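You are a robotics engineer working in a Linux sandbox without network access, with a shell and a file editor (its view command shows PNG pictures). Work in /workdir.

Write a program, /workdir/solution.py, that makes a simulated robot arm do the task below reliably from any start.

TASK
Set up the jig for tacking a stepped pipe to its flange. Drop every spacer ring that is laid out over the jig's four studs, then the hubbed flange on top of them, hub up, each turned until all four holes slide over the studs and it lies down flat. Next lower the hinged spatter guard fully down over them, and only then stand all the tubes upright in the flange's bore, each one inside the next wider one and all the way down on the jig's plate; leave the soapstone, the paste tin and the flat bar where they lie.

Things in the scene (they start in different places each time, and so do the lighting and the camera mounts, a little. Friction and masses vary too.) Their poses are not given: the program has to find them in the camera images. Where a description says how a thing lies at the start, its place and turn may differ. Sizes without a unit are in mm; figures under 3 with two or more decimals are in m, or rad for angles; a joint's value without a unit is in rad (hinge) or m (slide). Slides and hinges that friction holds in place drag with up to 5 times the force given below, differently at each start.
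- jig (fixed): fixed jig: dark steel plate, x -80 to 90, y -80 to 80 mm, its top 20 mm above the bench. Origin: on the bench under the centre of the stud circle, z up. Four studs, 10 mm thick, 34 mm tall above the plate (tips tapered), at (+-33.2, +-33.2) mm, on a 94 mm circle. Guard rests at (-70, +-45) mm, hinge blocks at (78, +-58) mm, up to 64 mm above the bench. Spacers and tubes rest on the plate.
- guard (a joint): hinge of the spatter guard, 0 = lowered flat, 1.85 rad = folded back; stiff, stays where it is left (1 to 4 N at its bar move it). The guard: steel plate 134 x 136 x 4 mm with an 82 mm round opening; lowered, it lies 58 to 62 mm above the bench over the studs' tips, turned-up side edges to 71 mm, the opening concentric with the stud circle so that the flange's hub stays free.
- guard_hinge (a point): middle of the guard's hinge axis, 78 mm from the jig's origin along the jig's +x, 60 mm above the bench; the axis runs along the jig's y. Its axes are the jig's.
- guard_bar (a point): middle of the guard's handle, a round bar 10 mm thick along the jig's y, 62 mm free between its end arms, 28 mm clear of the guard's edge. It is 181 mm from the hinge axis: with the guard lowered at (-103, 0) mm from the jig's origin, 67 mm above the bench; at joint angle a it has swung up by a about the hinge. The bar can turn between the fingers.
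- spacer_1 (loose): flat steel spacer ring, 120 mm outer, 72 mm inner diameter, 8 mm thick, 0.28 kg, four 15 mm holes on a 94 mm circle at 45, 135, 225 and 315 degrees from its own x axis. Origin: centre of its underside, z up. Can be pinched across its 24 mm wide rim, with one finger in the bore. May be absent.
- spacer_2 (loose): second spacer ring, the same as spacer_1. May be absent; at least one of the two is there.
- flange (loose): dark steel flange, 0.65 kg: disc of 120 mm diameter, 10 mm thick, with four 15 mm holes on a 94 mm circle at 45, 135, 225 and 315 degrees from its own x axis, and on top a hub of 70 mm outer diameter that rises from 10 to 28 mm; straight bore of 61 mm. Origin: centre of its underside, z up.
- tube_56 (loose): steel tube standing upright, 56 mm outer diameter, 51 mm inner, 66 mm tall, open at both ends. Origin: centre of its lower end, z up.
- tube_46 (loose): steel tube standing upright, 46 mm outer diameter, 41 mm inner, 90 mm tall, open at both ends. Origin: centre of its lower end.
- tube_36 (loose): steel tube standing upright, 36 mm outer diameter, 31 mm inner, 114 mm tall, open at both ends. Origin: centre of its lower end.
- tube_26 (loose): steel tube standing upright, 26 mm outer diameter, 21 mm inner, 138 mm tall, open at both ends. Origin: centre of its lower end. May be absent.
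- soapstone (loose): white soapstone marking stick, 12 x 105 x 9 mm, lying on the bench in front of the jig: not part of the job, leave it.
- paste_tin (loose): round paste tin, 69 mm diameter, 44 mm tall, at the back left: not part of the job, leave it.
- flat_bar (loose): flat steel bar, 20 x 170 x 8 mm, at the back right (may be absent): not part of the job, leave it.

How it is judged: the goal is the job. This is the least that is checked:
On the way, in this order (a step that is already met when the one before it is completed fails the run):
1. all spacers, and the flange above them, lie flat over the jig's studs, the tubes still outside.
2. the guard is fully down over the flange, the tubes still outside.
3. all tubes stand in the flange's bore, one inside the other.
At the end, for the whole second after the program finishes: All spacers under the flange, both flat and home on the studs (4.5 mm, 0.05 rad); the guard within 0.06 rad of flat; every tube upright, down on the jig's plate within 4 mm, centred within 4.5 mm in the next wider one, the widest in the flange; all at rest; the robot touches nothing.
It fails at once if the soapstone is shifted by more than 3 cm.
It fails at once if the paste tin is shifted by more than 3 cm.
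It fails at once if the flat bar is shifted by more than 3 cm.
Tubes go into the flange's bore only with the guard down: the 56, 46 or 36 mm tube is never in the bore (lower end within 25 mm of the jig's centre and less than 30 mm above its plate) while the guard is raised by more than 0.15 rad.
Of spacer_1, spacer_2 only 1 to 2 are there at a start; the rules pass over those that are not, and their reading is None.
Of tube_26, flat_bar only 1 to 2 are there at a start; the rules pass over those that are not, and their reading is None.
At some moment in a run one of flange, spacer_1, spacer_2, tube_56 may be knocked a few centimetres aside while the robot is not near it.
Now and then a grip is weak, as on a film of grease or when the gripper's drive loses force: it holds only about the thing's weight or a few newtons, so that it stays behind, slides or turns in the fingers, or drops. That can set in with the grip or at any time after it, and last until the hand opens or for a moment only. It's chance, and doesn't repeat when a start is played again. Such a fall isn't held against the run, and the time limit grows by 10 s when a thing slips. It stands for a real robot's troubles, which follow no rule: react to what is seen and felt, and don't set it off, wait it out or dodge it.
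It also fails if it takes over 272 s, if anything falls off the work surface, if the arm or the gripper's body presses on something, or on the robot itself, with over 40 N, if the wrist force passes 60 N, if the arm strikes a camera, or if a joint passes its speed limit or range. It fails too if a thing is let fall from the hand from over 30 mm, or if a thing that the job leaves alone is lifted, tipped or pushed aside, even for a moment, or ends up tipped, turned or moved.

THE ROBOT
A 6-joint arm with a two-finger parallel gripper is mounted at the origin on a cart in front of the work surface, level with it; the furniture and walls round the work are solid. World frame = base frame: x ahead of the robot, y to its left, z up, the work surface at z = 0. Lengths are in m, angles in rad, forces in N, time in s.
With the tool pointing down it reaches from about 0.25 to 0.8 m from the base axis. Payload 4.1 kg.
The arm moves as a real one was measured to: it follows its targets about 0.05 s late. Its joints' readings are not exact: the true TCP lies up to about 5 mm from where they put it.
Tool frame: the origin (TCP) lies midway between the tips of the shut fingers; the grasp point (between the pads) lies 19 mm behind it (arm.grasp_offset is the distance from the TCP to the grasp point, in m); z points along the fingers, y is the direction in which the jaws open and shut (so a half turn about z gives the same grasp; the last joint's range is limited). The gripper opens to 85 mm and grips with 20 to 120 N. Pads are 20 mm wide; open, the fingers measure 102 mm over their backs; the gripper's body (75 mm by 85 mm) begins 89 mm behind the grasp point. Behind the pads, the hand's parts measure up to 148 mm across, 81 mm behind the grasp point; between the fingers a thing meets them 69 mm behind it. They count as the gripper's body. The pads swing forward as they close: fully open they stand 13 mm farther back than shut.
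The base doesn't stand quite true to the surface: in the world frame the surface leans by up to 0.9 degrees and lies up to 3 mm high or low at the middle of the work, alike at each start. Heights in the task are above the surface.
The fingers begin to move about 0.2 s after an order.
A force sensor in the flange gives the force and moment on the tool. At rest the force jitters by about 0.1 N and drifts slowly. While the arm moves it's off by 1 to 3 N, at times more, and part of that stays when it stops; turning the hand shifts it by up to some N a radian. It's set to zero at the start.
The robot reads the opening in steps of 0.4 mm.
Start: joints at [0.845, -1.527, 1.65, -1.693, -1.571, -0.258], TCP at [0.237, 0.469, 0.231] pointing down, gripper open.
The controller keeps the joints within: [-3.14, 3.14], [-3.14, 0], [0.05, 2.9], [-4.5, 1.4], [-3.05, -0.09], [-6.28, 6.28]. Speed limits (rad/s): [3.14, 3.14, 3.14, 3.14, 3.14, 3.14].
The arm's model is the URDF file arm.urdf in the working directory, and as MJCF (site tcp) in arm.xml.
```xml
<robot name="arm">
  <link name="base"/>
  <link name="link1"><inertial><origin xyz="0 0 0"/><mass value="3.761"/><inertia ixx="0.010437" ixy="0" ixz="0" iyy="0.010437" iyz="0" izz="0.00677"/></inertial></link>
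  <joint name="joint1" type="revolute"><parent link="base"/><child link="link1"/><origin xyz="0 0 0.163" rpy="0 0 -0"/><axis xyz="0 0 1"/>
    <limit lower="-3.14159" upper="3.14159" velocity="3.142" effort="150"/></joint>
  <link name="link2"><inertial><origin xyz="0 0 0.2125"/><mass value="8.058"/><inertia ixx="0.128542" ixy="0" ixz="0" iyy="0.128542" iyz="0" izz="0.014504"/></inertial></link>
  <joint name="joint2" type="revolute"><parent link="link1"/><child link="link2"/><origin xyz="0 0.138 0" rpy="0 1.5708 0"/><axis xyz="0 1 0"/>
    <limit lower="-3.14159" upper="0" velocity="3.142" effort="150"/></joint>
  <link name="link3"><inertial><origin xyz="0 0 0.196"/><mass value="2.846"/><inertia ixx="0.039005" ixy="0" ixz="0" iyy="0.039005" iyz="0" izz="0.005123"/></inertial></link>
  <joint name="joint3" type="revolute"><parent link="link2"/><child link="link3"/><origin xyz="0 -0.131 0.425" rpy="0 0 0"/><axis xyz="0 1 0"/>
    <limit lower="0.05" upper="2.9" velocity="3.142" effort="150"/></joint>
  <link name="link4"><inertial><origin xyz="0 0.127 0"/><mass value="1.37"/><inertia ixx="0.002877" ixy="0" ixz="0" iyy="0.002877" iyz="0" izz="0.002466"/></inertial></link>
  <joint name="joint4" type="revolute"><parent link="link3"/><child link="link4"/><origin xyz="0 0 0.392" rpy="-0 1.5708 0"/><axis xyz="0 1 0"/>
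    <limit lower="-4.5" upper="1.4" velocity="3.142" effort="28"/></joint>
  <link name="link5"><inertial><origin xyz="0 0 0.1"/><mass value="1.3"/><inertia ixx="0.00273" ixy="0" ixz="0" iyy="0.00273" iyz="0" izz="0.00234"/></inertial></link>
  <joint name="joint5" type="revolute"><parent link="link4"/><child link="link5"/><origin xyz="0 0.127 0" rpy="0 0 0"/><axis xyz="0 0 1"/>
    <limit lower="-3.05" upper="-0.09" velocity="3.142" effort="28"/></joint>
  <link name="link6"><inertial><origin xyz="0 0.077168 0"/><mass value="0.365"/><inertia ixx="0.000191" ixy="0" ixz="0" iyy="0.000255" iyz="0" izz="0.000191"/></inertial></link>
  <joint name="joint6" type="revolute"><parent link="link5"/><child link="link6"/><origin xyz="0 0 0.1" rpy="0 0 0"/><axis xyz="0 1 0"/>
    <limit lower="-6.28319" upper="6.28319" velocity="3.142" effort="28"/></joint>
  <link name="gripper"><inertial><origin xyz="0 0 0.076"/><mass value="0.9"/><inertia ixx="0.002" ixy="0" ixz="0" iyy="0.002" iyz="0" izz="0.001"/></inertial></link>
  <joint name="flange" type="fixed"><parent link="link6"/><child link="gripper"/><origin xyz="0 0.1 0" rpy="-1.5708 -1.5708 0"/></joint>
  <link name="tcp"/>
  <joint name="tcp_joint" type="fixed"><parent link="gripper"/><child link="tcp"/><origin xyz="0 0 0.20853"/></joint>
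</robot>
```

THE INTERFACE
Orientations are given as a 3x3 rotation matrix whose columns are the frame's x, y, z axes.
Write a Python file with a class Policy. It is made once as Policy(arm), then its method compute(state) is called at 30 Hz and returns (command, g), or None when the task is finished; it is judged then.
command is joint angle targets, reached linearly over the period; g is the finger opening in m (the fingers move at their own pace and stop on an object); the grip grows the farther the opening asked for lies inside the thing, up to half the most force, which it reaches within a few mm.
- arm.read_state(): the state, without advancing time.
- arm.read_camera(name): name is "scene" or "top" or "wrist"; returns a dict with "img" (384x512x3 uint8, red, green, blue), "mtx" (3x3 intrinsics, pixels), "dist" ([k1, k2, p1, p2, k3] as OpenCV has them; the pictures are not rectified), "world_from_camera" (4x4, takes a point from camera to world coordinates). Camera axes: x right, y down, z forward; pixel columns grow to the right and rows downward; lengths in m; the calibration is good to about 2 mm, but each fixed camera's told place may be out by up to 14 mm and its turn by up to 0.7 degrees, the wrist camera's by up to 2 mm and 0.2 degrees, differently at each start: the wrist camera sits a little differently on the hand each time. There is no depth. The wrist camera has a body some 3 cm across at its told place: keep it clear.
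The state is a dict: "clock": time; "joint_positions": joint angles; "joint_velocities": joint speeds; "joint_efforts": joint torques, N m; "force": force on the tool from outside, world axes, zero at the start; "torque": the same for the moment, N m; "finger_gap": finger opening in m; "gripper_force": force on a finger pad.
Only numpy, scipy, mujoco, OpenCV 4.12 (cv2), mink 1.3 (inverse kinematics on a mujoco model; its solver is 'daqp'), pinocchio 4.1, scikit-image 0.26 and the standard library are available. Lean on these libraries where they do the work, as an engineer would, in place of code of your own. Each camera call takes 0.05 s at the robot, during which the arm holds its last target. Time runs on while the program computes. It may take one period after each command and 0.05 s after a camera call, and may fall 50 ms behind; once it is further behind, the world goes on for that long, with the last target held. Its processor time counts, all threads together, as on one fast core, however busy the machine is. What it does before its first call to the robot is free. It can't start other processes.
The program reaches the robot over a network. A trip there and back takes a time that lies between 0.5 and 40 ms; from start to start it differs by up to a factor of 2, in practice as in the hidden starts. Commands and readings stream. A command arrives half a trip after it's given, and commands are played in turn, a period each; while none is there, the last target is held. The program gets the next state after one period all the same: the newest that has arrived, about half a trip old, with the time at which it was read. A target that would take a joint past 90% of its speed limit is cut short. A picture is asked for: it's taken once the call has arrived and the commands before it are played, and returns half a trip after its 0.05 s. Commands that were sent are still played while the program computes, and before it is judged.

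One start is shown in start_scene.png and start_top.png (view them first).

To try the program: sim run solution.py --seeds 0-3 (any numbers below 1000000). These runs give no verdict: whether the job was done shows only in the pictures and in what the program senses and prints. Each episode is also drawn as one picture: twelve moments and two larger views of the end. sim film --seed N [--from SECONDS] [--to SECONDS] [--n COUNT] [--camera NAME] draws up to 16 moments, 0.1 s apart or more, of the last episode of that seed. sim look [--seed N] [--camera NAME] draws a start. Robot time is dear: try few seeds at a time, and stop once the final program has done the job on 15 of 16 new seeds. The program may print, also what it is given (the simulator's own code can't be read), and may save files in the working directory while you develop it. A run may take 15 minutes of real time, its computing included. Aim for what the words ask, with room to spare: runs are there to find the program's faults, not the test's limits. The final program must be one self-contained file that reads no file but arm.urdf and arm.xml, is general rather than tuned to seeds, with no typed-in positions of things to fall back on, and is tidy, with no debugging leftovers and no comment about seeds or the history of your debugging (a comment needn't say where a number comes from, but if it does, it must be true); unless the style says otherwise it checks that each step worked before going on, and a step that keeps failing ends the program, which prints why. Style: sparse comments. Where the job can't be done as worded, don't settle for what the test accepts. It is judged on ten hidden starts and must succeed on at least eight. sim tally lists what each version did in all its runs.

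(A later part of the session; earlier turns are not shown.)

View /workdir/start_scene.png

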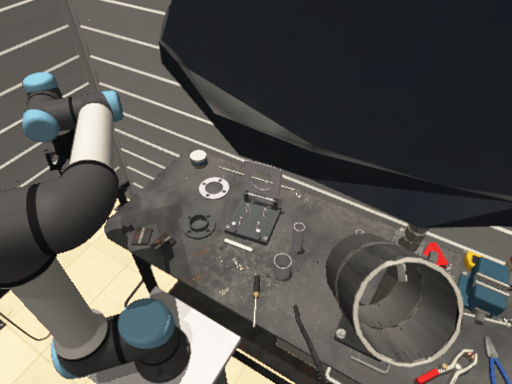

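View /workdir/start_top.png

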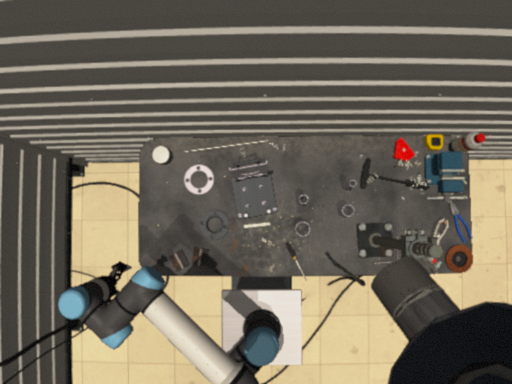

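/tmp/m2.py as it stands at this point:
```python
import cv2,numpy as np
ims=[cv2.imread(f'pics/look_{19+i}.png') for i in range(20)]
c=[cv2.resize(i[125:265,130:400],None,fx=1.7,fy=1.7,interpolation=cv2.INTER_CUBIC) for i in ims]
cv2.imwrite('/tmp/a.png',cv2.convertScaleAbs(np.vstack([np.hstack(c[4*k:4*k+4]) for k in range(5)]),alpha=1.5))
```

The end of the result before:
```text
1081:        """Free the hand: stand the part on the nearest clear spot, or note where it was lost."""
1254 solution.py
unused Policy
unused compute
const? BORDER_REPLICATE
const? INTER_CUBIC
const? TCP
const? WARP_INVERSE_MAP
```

```bash
cd /workdir; cat > dev/fin.sh <<'EOF'
cd /workdir; for s in "$@"; do echo $s; done | xargs -P 4 -I{} sh -c 'sim run solution.py --seeds {} > dev/fin{}.txt 2>&1'
for s in "$@"; do cat dev/fin$s.txt; done
EOF
cat > dev/ends.py <<'EOF'
import sys,re,cv2,numpy as np
rows=[]
for s in sys.argv[1:]:
    p=re.search(r'picture: (\S+)',open(f'/workdir/dev/fin{s}.txt').read()).group(1)
    a=cv2.imread(p)[675:]
    top=cv2.resize(a[60:360,740:1140],(600,450),interpolation=cv2.INTER_CUBIC)
    r=np.hstack([a[:450,:600],top]); cv2.putText(r,s,(10,60),0,1.2,(0,255,255),2); rows.append(cv2.resize(r,None,fx=.75,fy=.75,interpolation=cv2.INTER_AREA))
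cv2.imwrite('/tmp/a.png',np.vstack([np.hstack(rows[i:i+2]) for i in range(0,len(rows),2)]))
EOF
sh dev/fin.sh 100 101 102 103; python dev/ends.py 100 101 102 103
```

View /tmp/a.png

```text
seed 100: ran (120.35 s, 9.49 s of it while the program computed)
  peaks (forces smoothed over 0.04 s; joint_speed as a share of its limit): {'wrist_N': 21.16, 'joint_speed': 0.67}
  printed:
      16.2 s  found spacer, spacer, flange, tube_56, tube_46, tube_36
      33.1 s  spacer on the studs
      46.1 s  spacer on the studs
      58.0 s  flange on the studs
      72.1 s  guard down
      90.8 s  tube_56 in the bore
     105.7 s  tube_46 in the bore
     119.0 s  tube_36 in the bore
seed 100 drawn, picture: /workdir/pics/film_43_100.png
1 run
seed 101: ran (120.64 s, 8.11 s of it while the program computed)
  peaks (forces smoothed over 0.04 s; joint_speed as a share of its limit): {'wrist_N': 18.65, 'joint_speed': 0.49}
  printed:
      16.3 s  found spacer, flange, tube_56, tube_46, tube_36, tube_26
      33.3 s  spacer on the studs
      46.8 s  flange on the studs
      60.6 s  guard down
      74.4 s  tube_56 in the bore
      89.2 s  tube_46 in the bore
     104.1 s  tube_36 in the bore
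     119.3 s  tube_26 in the bore
seed 101 drawn, picture: /workdir/pics/film_40_101.png
1 run
seed 102: ran (117.72 s, 8.3 s of it while the program computed)
  peaks (forces smoothed over 0.04 s; joint_speed as a share of its limit): {'wrist_N': 24.39, 'joint_speed': 0.68}
  printed:
      16.2 s  found spacer, spacer, flange, tube_56, tube_46, tube_36
      32.8 s  spacer on the studs
      46.9 s  spacer on the studs
      59.2 s  flange on the studs
      73.2 s  guard down
      89.3 s  tube_56 in the bore
     102.2 s  tube_46 in the bore
     116.3 s  tube_36 in the bore
seed 102 drawn, picture: /workdir/pics/film_41_102.png
1 run
seed 103: ran (120.36 s, 8.4 s of it while the program computed)
  peaks (forces smoothed over 0.04 s; joint_speed as a share of its limit): {'wrist_N': 23.71, 'joint_speed': 0.66}
  printed:
      16.4 s  found spacer, flange, tube_56, tube_46, tube_36, tube_26
      34.3 s  spacer on the studs
      46.7 s  flange on the studs
      60.9 s  guard down
      74.0 s  tube_56 in the bore
      88.3 s  tube_46 in the bore
     103.5 s  tube_36 in the bore
     119.0 s  tube_26 in the bore
seed 103 drawn, picture: /workdir/pics/film_42_103.png
1 run
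```

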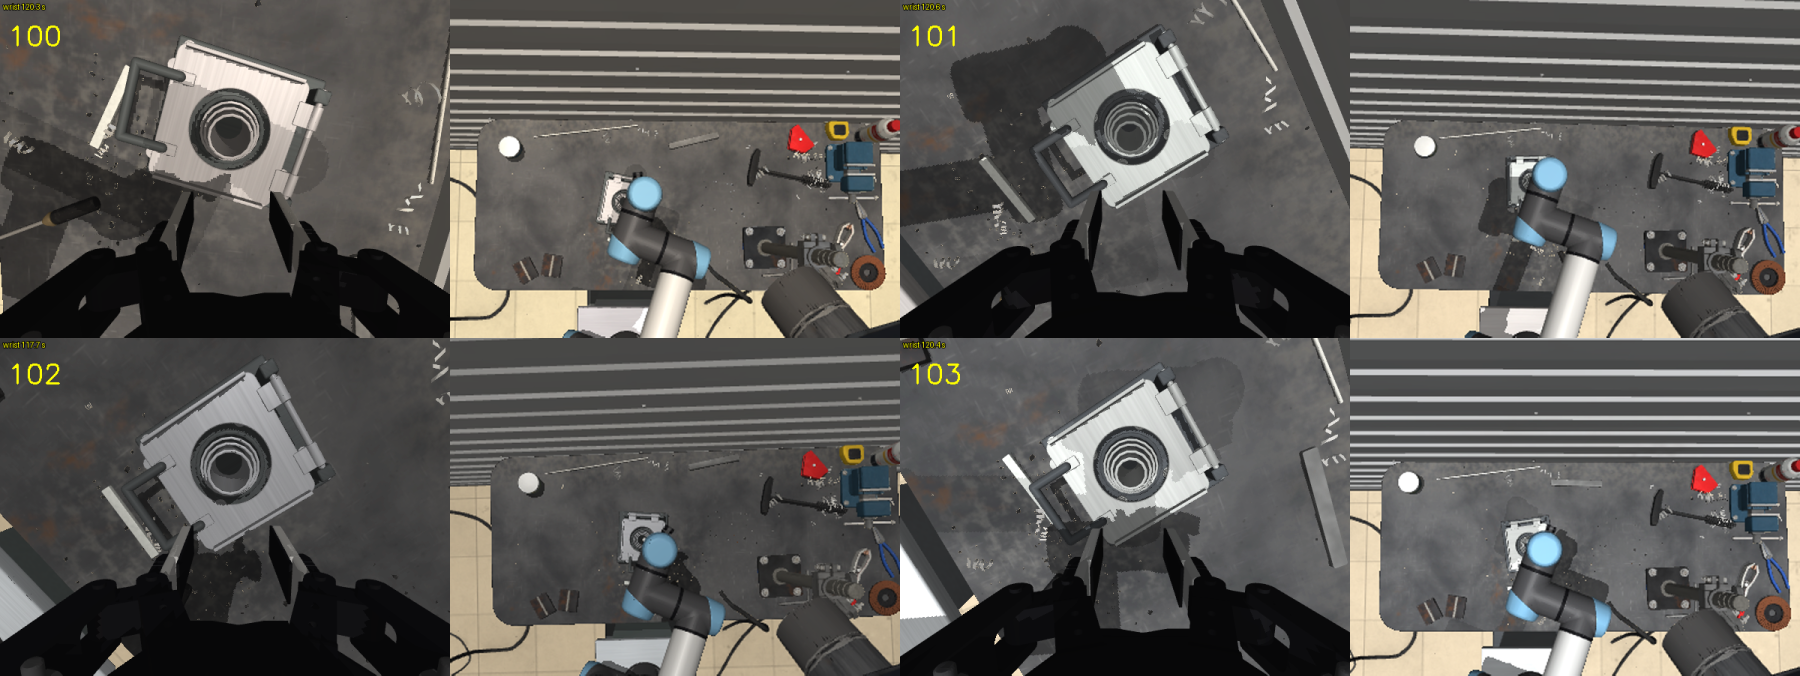

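```bash
cd /workdir; sh dev/fin.sh 104 105 106 107; python dev/ends.py 104 105 106 107
```

View /tmp/a.png

```text
seed 104: ran (120.68 s, 8.51 s of it while the program computed)
  peaks (forces smoothed over 0.04 s; joint_speed as a share of its limit): {'wrist_N': 22.75, 'joint_speed': 0.54}
  printed:
      16.3 s  found spacer, flange, tube_56, tube_46, tube_36, tube_26
      32.3 s  spacer on the studs
      46.6 s  flange on the studs
      60.5 s  guard down
      76.4 s  tube_56 in the bore
      92.5 s  tube_46 in the bore
     106.1 s  tube_36 in the bore
     119.3 s  tube_26 in the bore
seed 104 drawn, picture: /workdir/pics/film_45_104.png
1 run
seed 105: ran (144.67 s, 8.37 s of it while the program computed)
  peaks (forces smoothed over 0.04 s; joint_speed as a share of its limit): {'wrist_N': 25.35, 'joint_speed': 0.63}
  printed:
      16.2 s  found spacer, spacer, flange, tube_56, tube_46, tube_36, tube_26
      33.5 s  spacer on the studs
      48.3 s  spacer on the studs
      54.3 s  flange on the studs? Not yet: the flange has moved in the hand
      68.2 s  flange on the studs
      82.0 s  guard down
      98.8 s  tube_56 in the bore
     113.6 s  tube_46 in the bore
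     128.2 s  tube_36 in the bore
     143.3 s  tube_26 in the bore
seed 105 drawn, picture: /workdir/pics/film_47_105.png
1 run
seed 106: ran (121.82 s, 8.38 s of it while the program computed)
  peaks (forces smoothed over 0.04 s; joint_speed as a share of its limit): {'wrist_N': 24.6, 'joint_speed': 0.58}
  printed:
      16.5 s  found spacer, flange, tube_56, tube_46, tube_36, tube_26
      33.8 s  spacer on the studs
      48.0 s  flange on the studs
      62.0 s  guard down
      75.4 s  tube_56 in the bore
      88.4 s  tube_46 in the bore
     103.4 s  tube_36 in the bore
     120.4 s  tube_26 in the bore
seed 106 drawn, picture: /workdir/pics/film_46_106.png
1 run
seed 107: ran (122.51 s, 8.72 s of it while the program computed)
  peaks (forces smoothed over 0.04 s; joint_speed as a share of its limit): {'wrist_N': 21.68, 'joint_speed': 0.69}
  printed:
      16.0 s  found spacer, flange, tube_56, tube_46, tube_36, tube_26
      33.8 s  spacer on the studs
      47.4 s  flange on the studs
      61.2 s  guard down
      74.7 s  tube_56 in the bore
      87.9 s  tube_46 in the bore
     102.9 s  tube_36 in the bore
     121.1 s  tube_26 in the bore
seed 107 drawn, picture: /workdir/pics/film_44_107.png
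1 run
```

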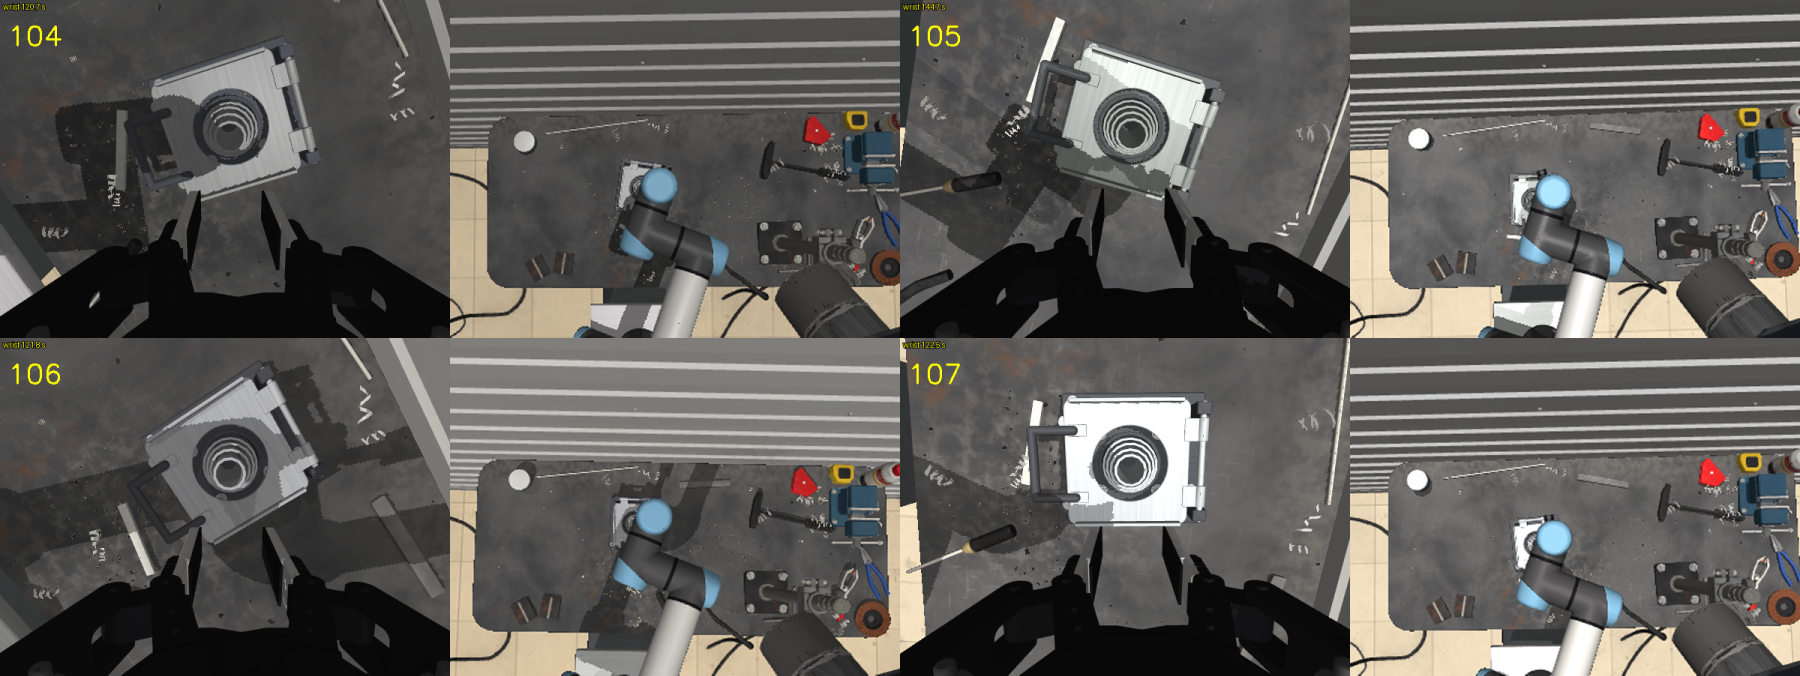

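```bash
cd /workdir; sh dev/fin.sh 108 109 110 111; python dev/ends.py 108 109 110 111
```

View /tmp/a.png

```text
seed 108: ran (121.55 s, 8.93 s of it while the program computed)
  peaks (forces smoothed over 0.04 s; joint_speed as a share of its limit): {'wrist_N': 19.11, 'joint_speed': 0.5}
  printed:
      16.6 s  found spacer, flange, tube_56, tube_46, tube_36, tube_26
      34.2 s  spacer on the studs
      47.1 s  flange on the studs
      61.2 s  guard down
      77.7 s  tube_56 in the bore
      90.5 s  tube_46 in the bore
     104.0 s  tube_36 in the bore
     120.2 s  tube_26 in the bore
seed 108 drawn, picture: /workdir/pics/film_50_108.png
1 run
seed 109: ran (122.12 s, 9.53 s of it while the program computed)
  peaks (forces smoothed over 0.04 s; joint_speed as a share of its limit): {'wrist_N': 20.5, 'joint_speed': 0.53}
  printed:
      16.5 s  found spacer, flange, tube_56, tube_46, tube_36, tube_26
      35.1 s  spacer on the studs
      49.2 s  flange on the studs
      63.3 s  guard down
      76.5 s  tube_56 in the bore
      90.8 s  tube_46 in the bore
     104.8 s  tube_36 in the bore
     120.8 s  tube_26 in the bore
seed 109 drawn, picture: /workdir/pics/film_51_109.png
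1 run
seed 110: ran (107.78 s, 11.34 s of it while the program computed)
  peaks (forces smoothed over 0.04 s; joint_speed as a share of its limit): {'wrist_N': 24.8, 'joint_speed': 0.68}
  printed:
      17.3 s  found spacer, flange, tube_56, tube_46, tube_36
      37.9 s  spacer on the studs
      50.4 s  flange on the studs
      64.2 s  guard down
      77.9 s  tube_56 in the bore
      91.0 s  tube_46 in the bore
     106.4 s  tube_36 in the bore
seed 110 drawn, picture: /workdir/pics/film_49_110.png
1 run
seed 111: ran (124.93 s, 9.75 s of it while the program computed)
  peaks (forces smoothed over 0.04 s; joint_speed as a share of its limit): {'wrist_N': 20.57, 'joint_speed': 0.64}
  printed:
      15.8 s  found spacer, flange, tube_56, tube_46, tube_36, tube_26
      34.3 s  spacer on the studs
      48.6 s  flange on the studs
      62.6 s  guard down
      76.6 s  tube_56 in the bore
      92.1 s  tube_46 in the bore
     105.5 s  tube_36 in the bore
     123.6 s  tube_26 in the bore
seed 111 drawn, picture: /workdir/pics/film_48_111.png
1 run
```

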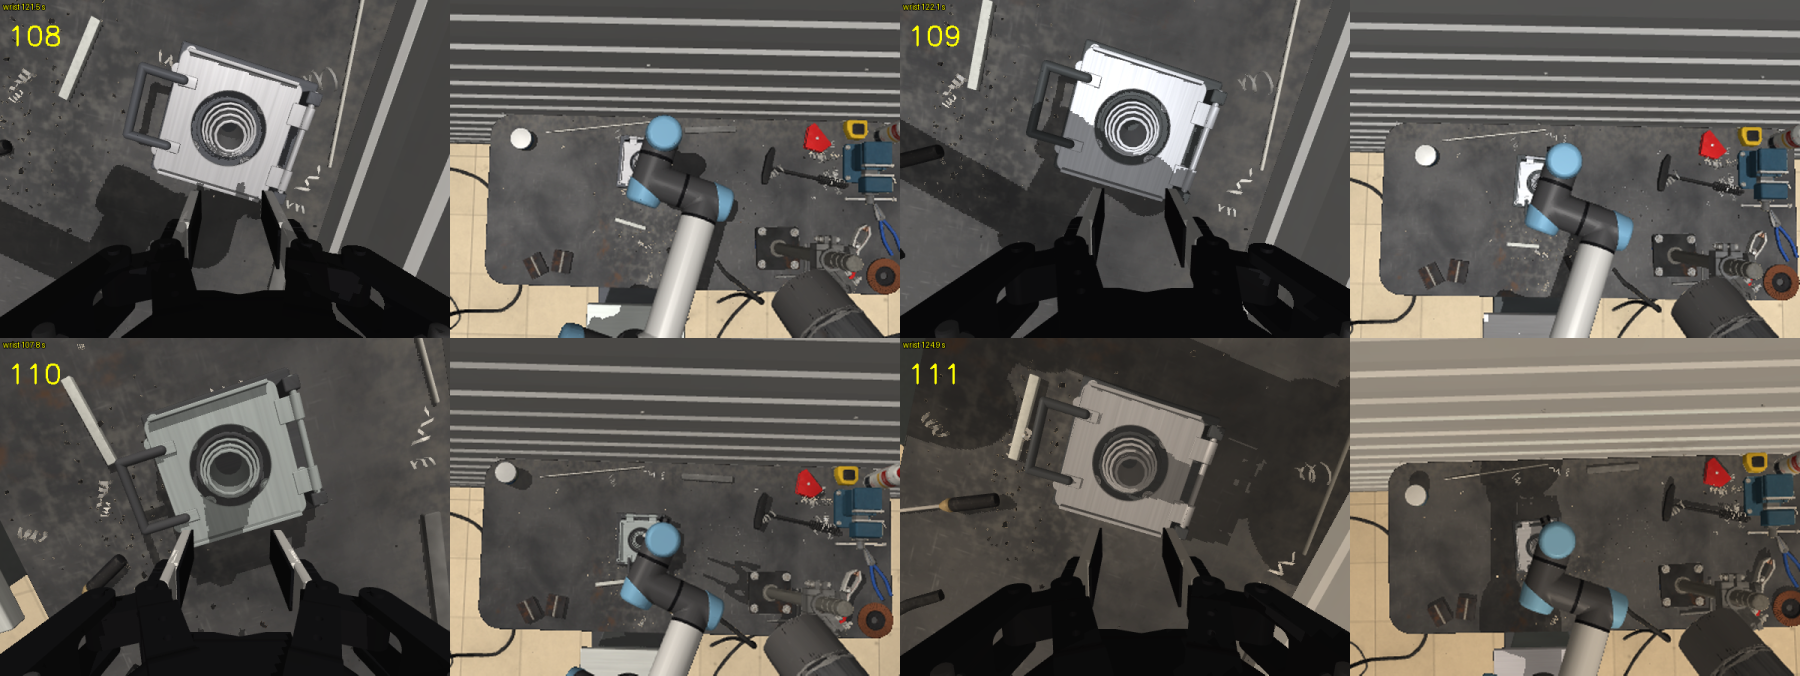

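```bash
cd /workdir; sh dev/fin.sh 112 113 114 115; python dev/ends.py 112 113 114 115
```

View /tmp/a.png

```text
seed 112: ran (124.37 s, 9.83 s of it while the program computed)
  peaks (forces smoothed over 0.04 s; joint_speed as a share of its limit): {'wrist_N': 23.99, 'joint_speed': 0.49}
  printed:
      16.3 s  found spacer, flange, tube_56, tube_46, tube_36, tube_26
      35.2 s  spacer on the studs
      47.9 s  flange on the studs
      61.6 s  guard down
      77.4 s  tube_56 in the bore
      93.4 s  tube_46 in the bore
     108.7 s  tube_36 in the bore
     123.0 s  tube_26 in the bore
seed 112 drawn, picture: /workdir/pics/film_52_112.png
1 run
seed 113: ran (133.05 s, 8.95 s of it while the program computed)
  peaks (forces smoothed over 0.04 s; joint_speed as a share of its limit): {'wrist_N': 23.6, 'joint_speed': 0.54}
  printed:
      16.2 s  found spacer, spacer, flange, tube_56, tube_46, tube_36, tube_26
      35.2 s  spacer on the studs
      47.5 s  spacer on the studs
      60.3 s  flange on the studs
      74.3 s  guard down
      88.7 s  tube_56 in the bore
     101.8 s  tube_46 in the bore
     117.2 s  tube_36 in the bore
     131.7 s  tube_26 in the bore
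seed 113 drawn, picture: /workdir/pics/film_53_113.png
1 run
seed 114: ran (110.25 s, 7.05 s of it while the program computed)
  peaks (forces smoothed over 0.04 s; joint_speed as a share of its limit): {'wrist_N': 22.33, 'joint_speed': 0.62}
  printed:
      16.1 s  found spacer, flange, tube_56, tube_46, tube_36
      32.8 s  spacer on the studs
      39.3 s  flange on the studs? Not yet: the flange has moved in the hand
      53.8 s  flange on the studs
      67.6 s  guard down
      81.5 s  tube_56 in the bore
      95.1 s  tube_46 in the bore
     108.9 s  tube_36 in the bore
seed 114 drawn, picture: /workdir/pics/film_54_114.png
1 run
seed 115: ran (133.84 s, 8.53 s of it while the program computed)
  peaks (forces smoothed over 0.04 s; joint_speed as a share of its limit): {'wrist_N': 27.49, 'joint_speed': 0.66}
  printed:
      16.1 s  found spacer, spacer, flange, tube_56, tube_46, tube_36, tube_26
      33.1 s  spacer on the studs
      45.4 s  spacer on the studs
      59.1 s  flange on the studs
      72.9 s  guard down
      86.7 s  tube_56 in the bore
     100.2 s  tube_46 in the bore
     115.2 s  tube_36 in the bore
     132.5 s  tube_26 in the bore
seed 115 drawn, picture: /workdir/pics/film_55_115.png
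1 run
```

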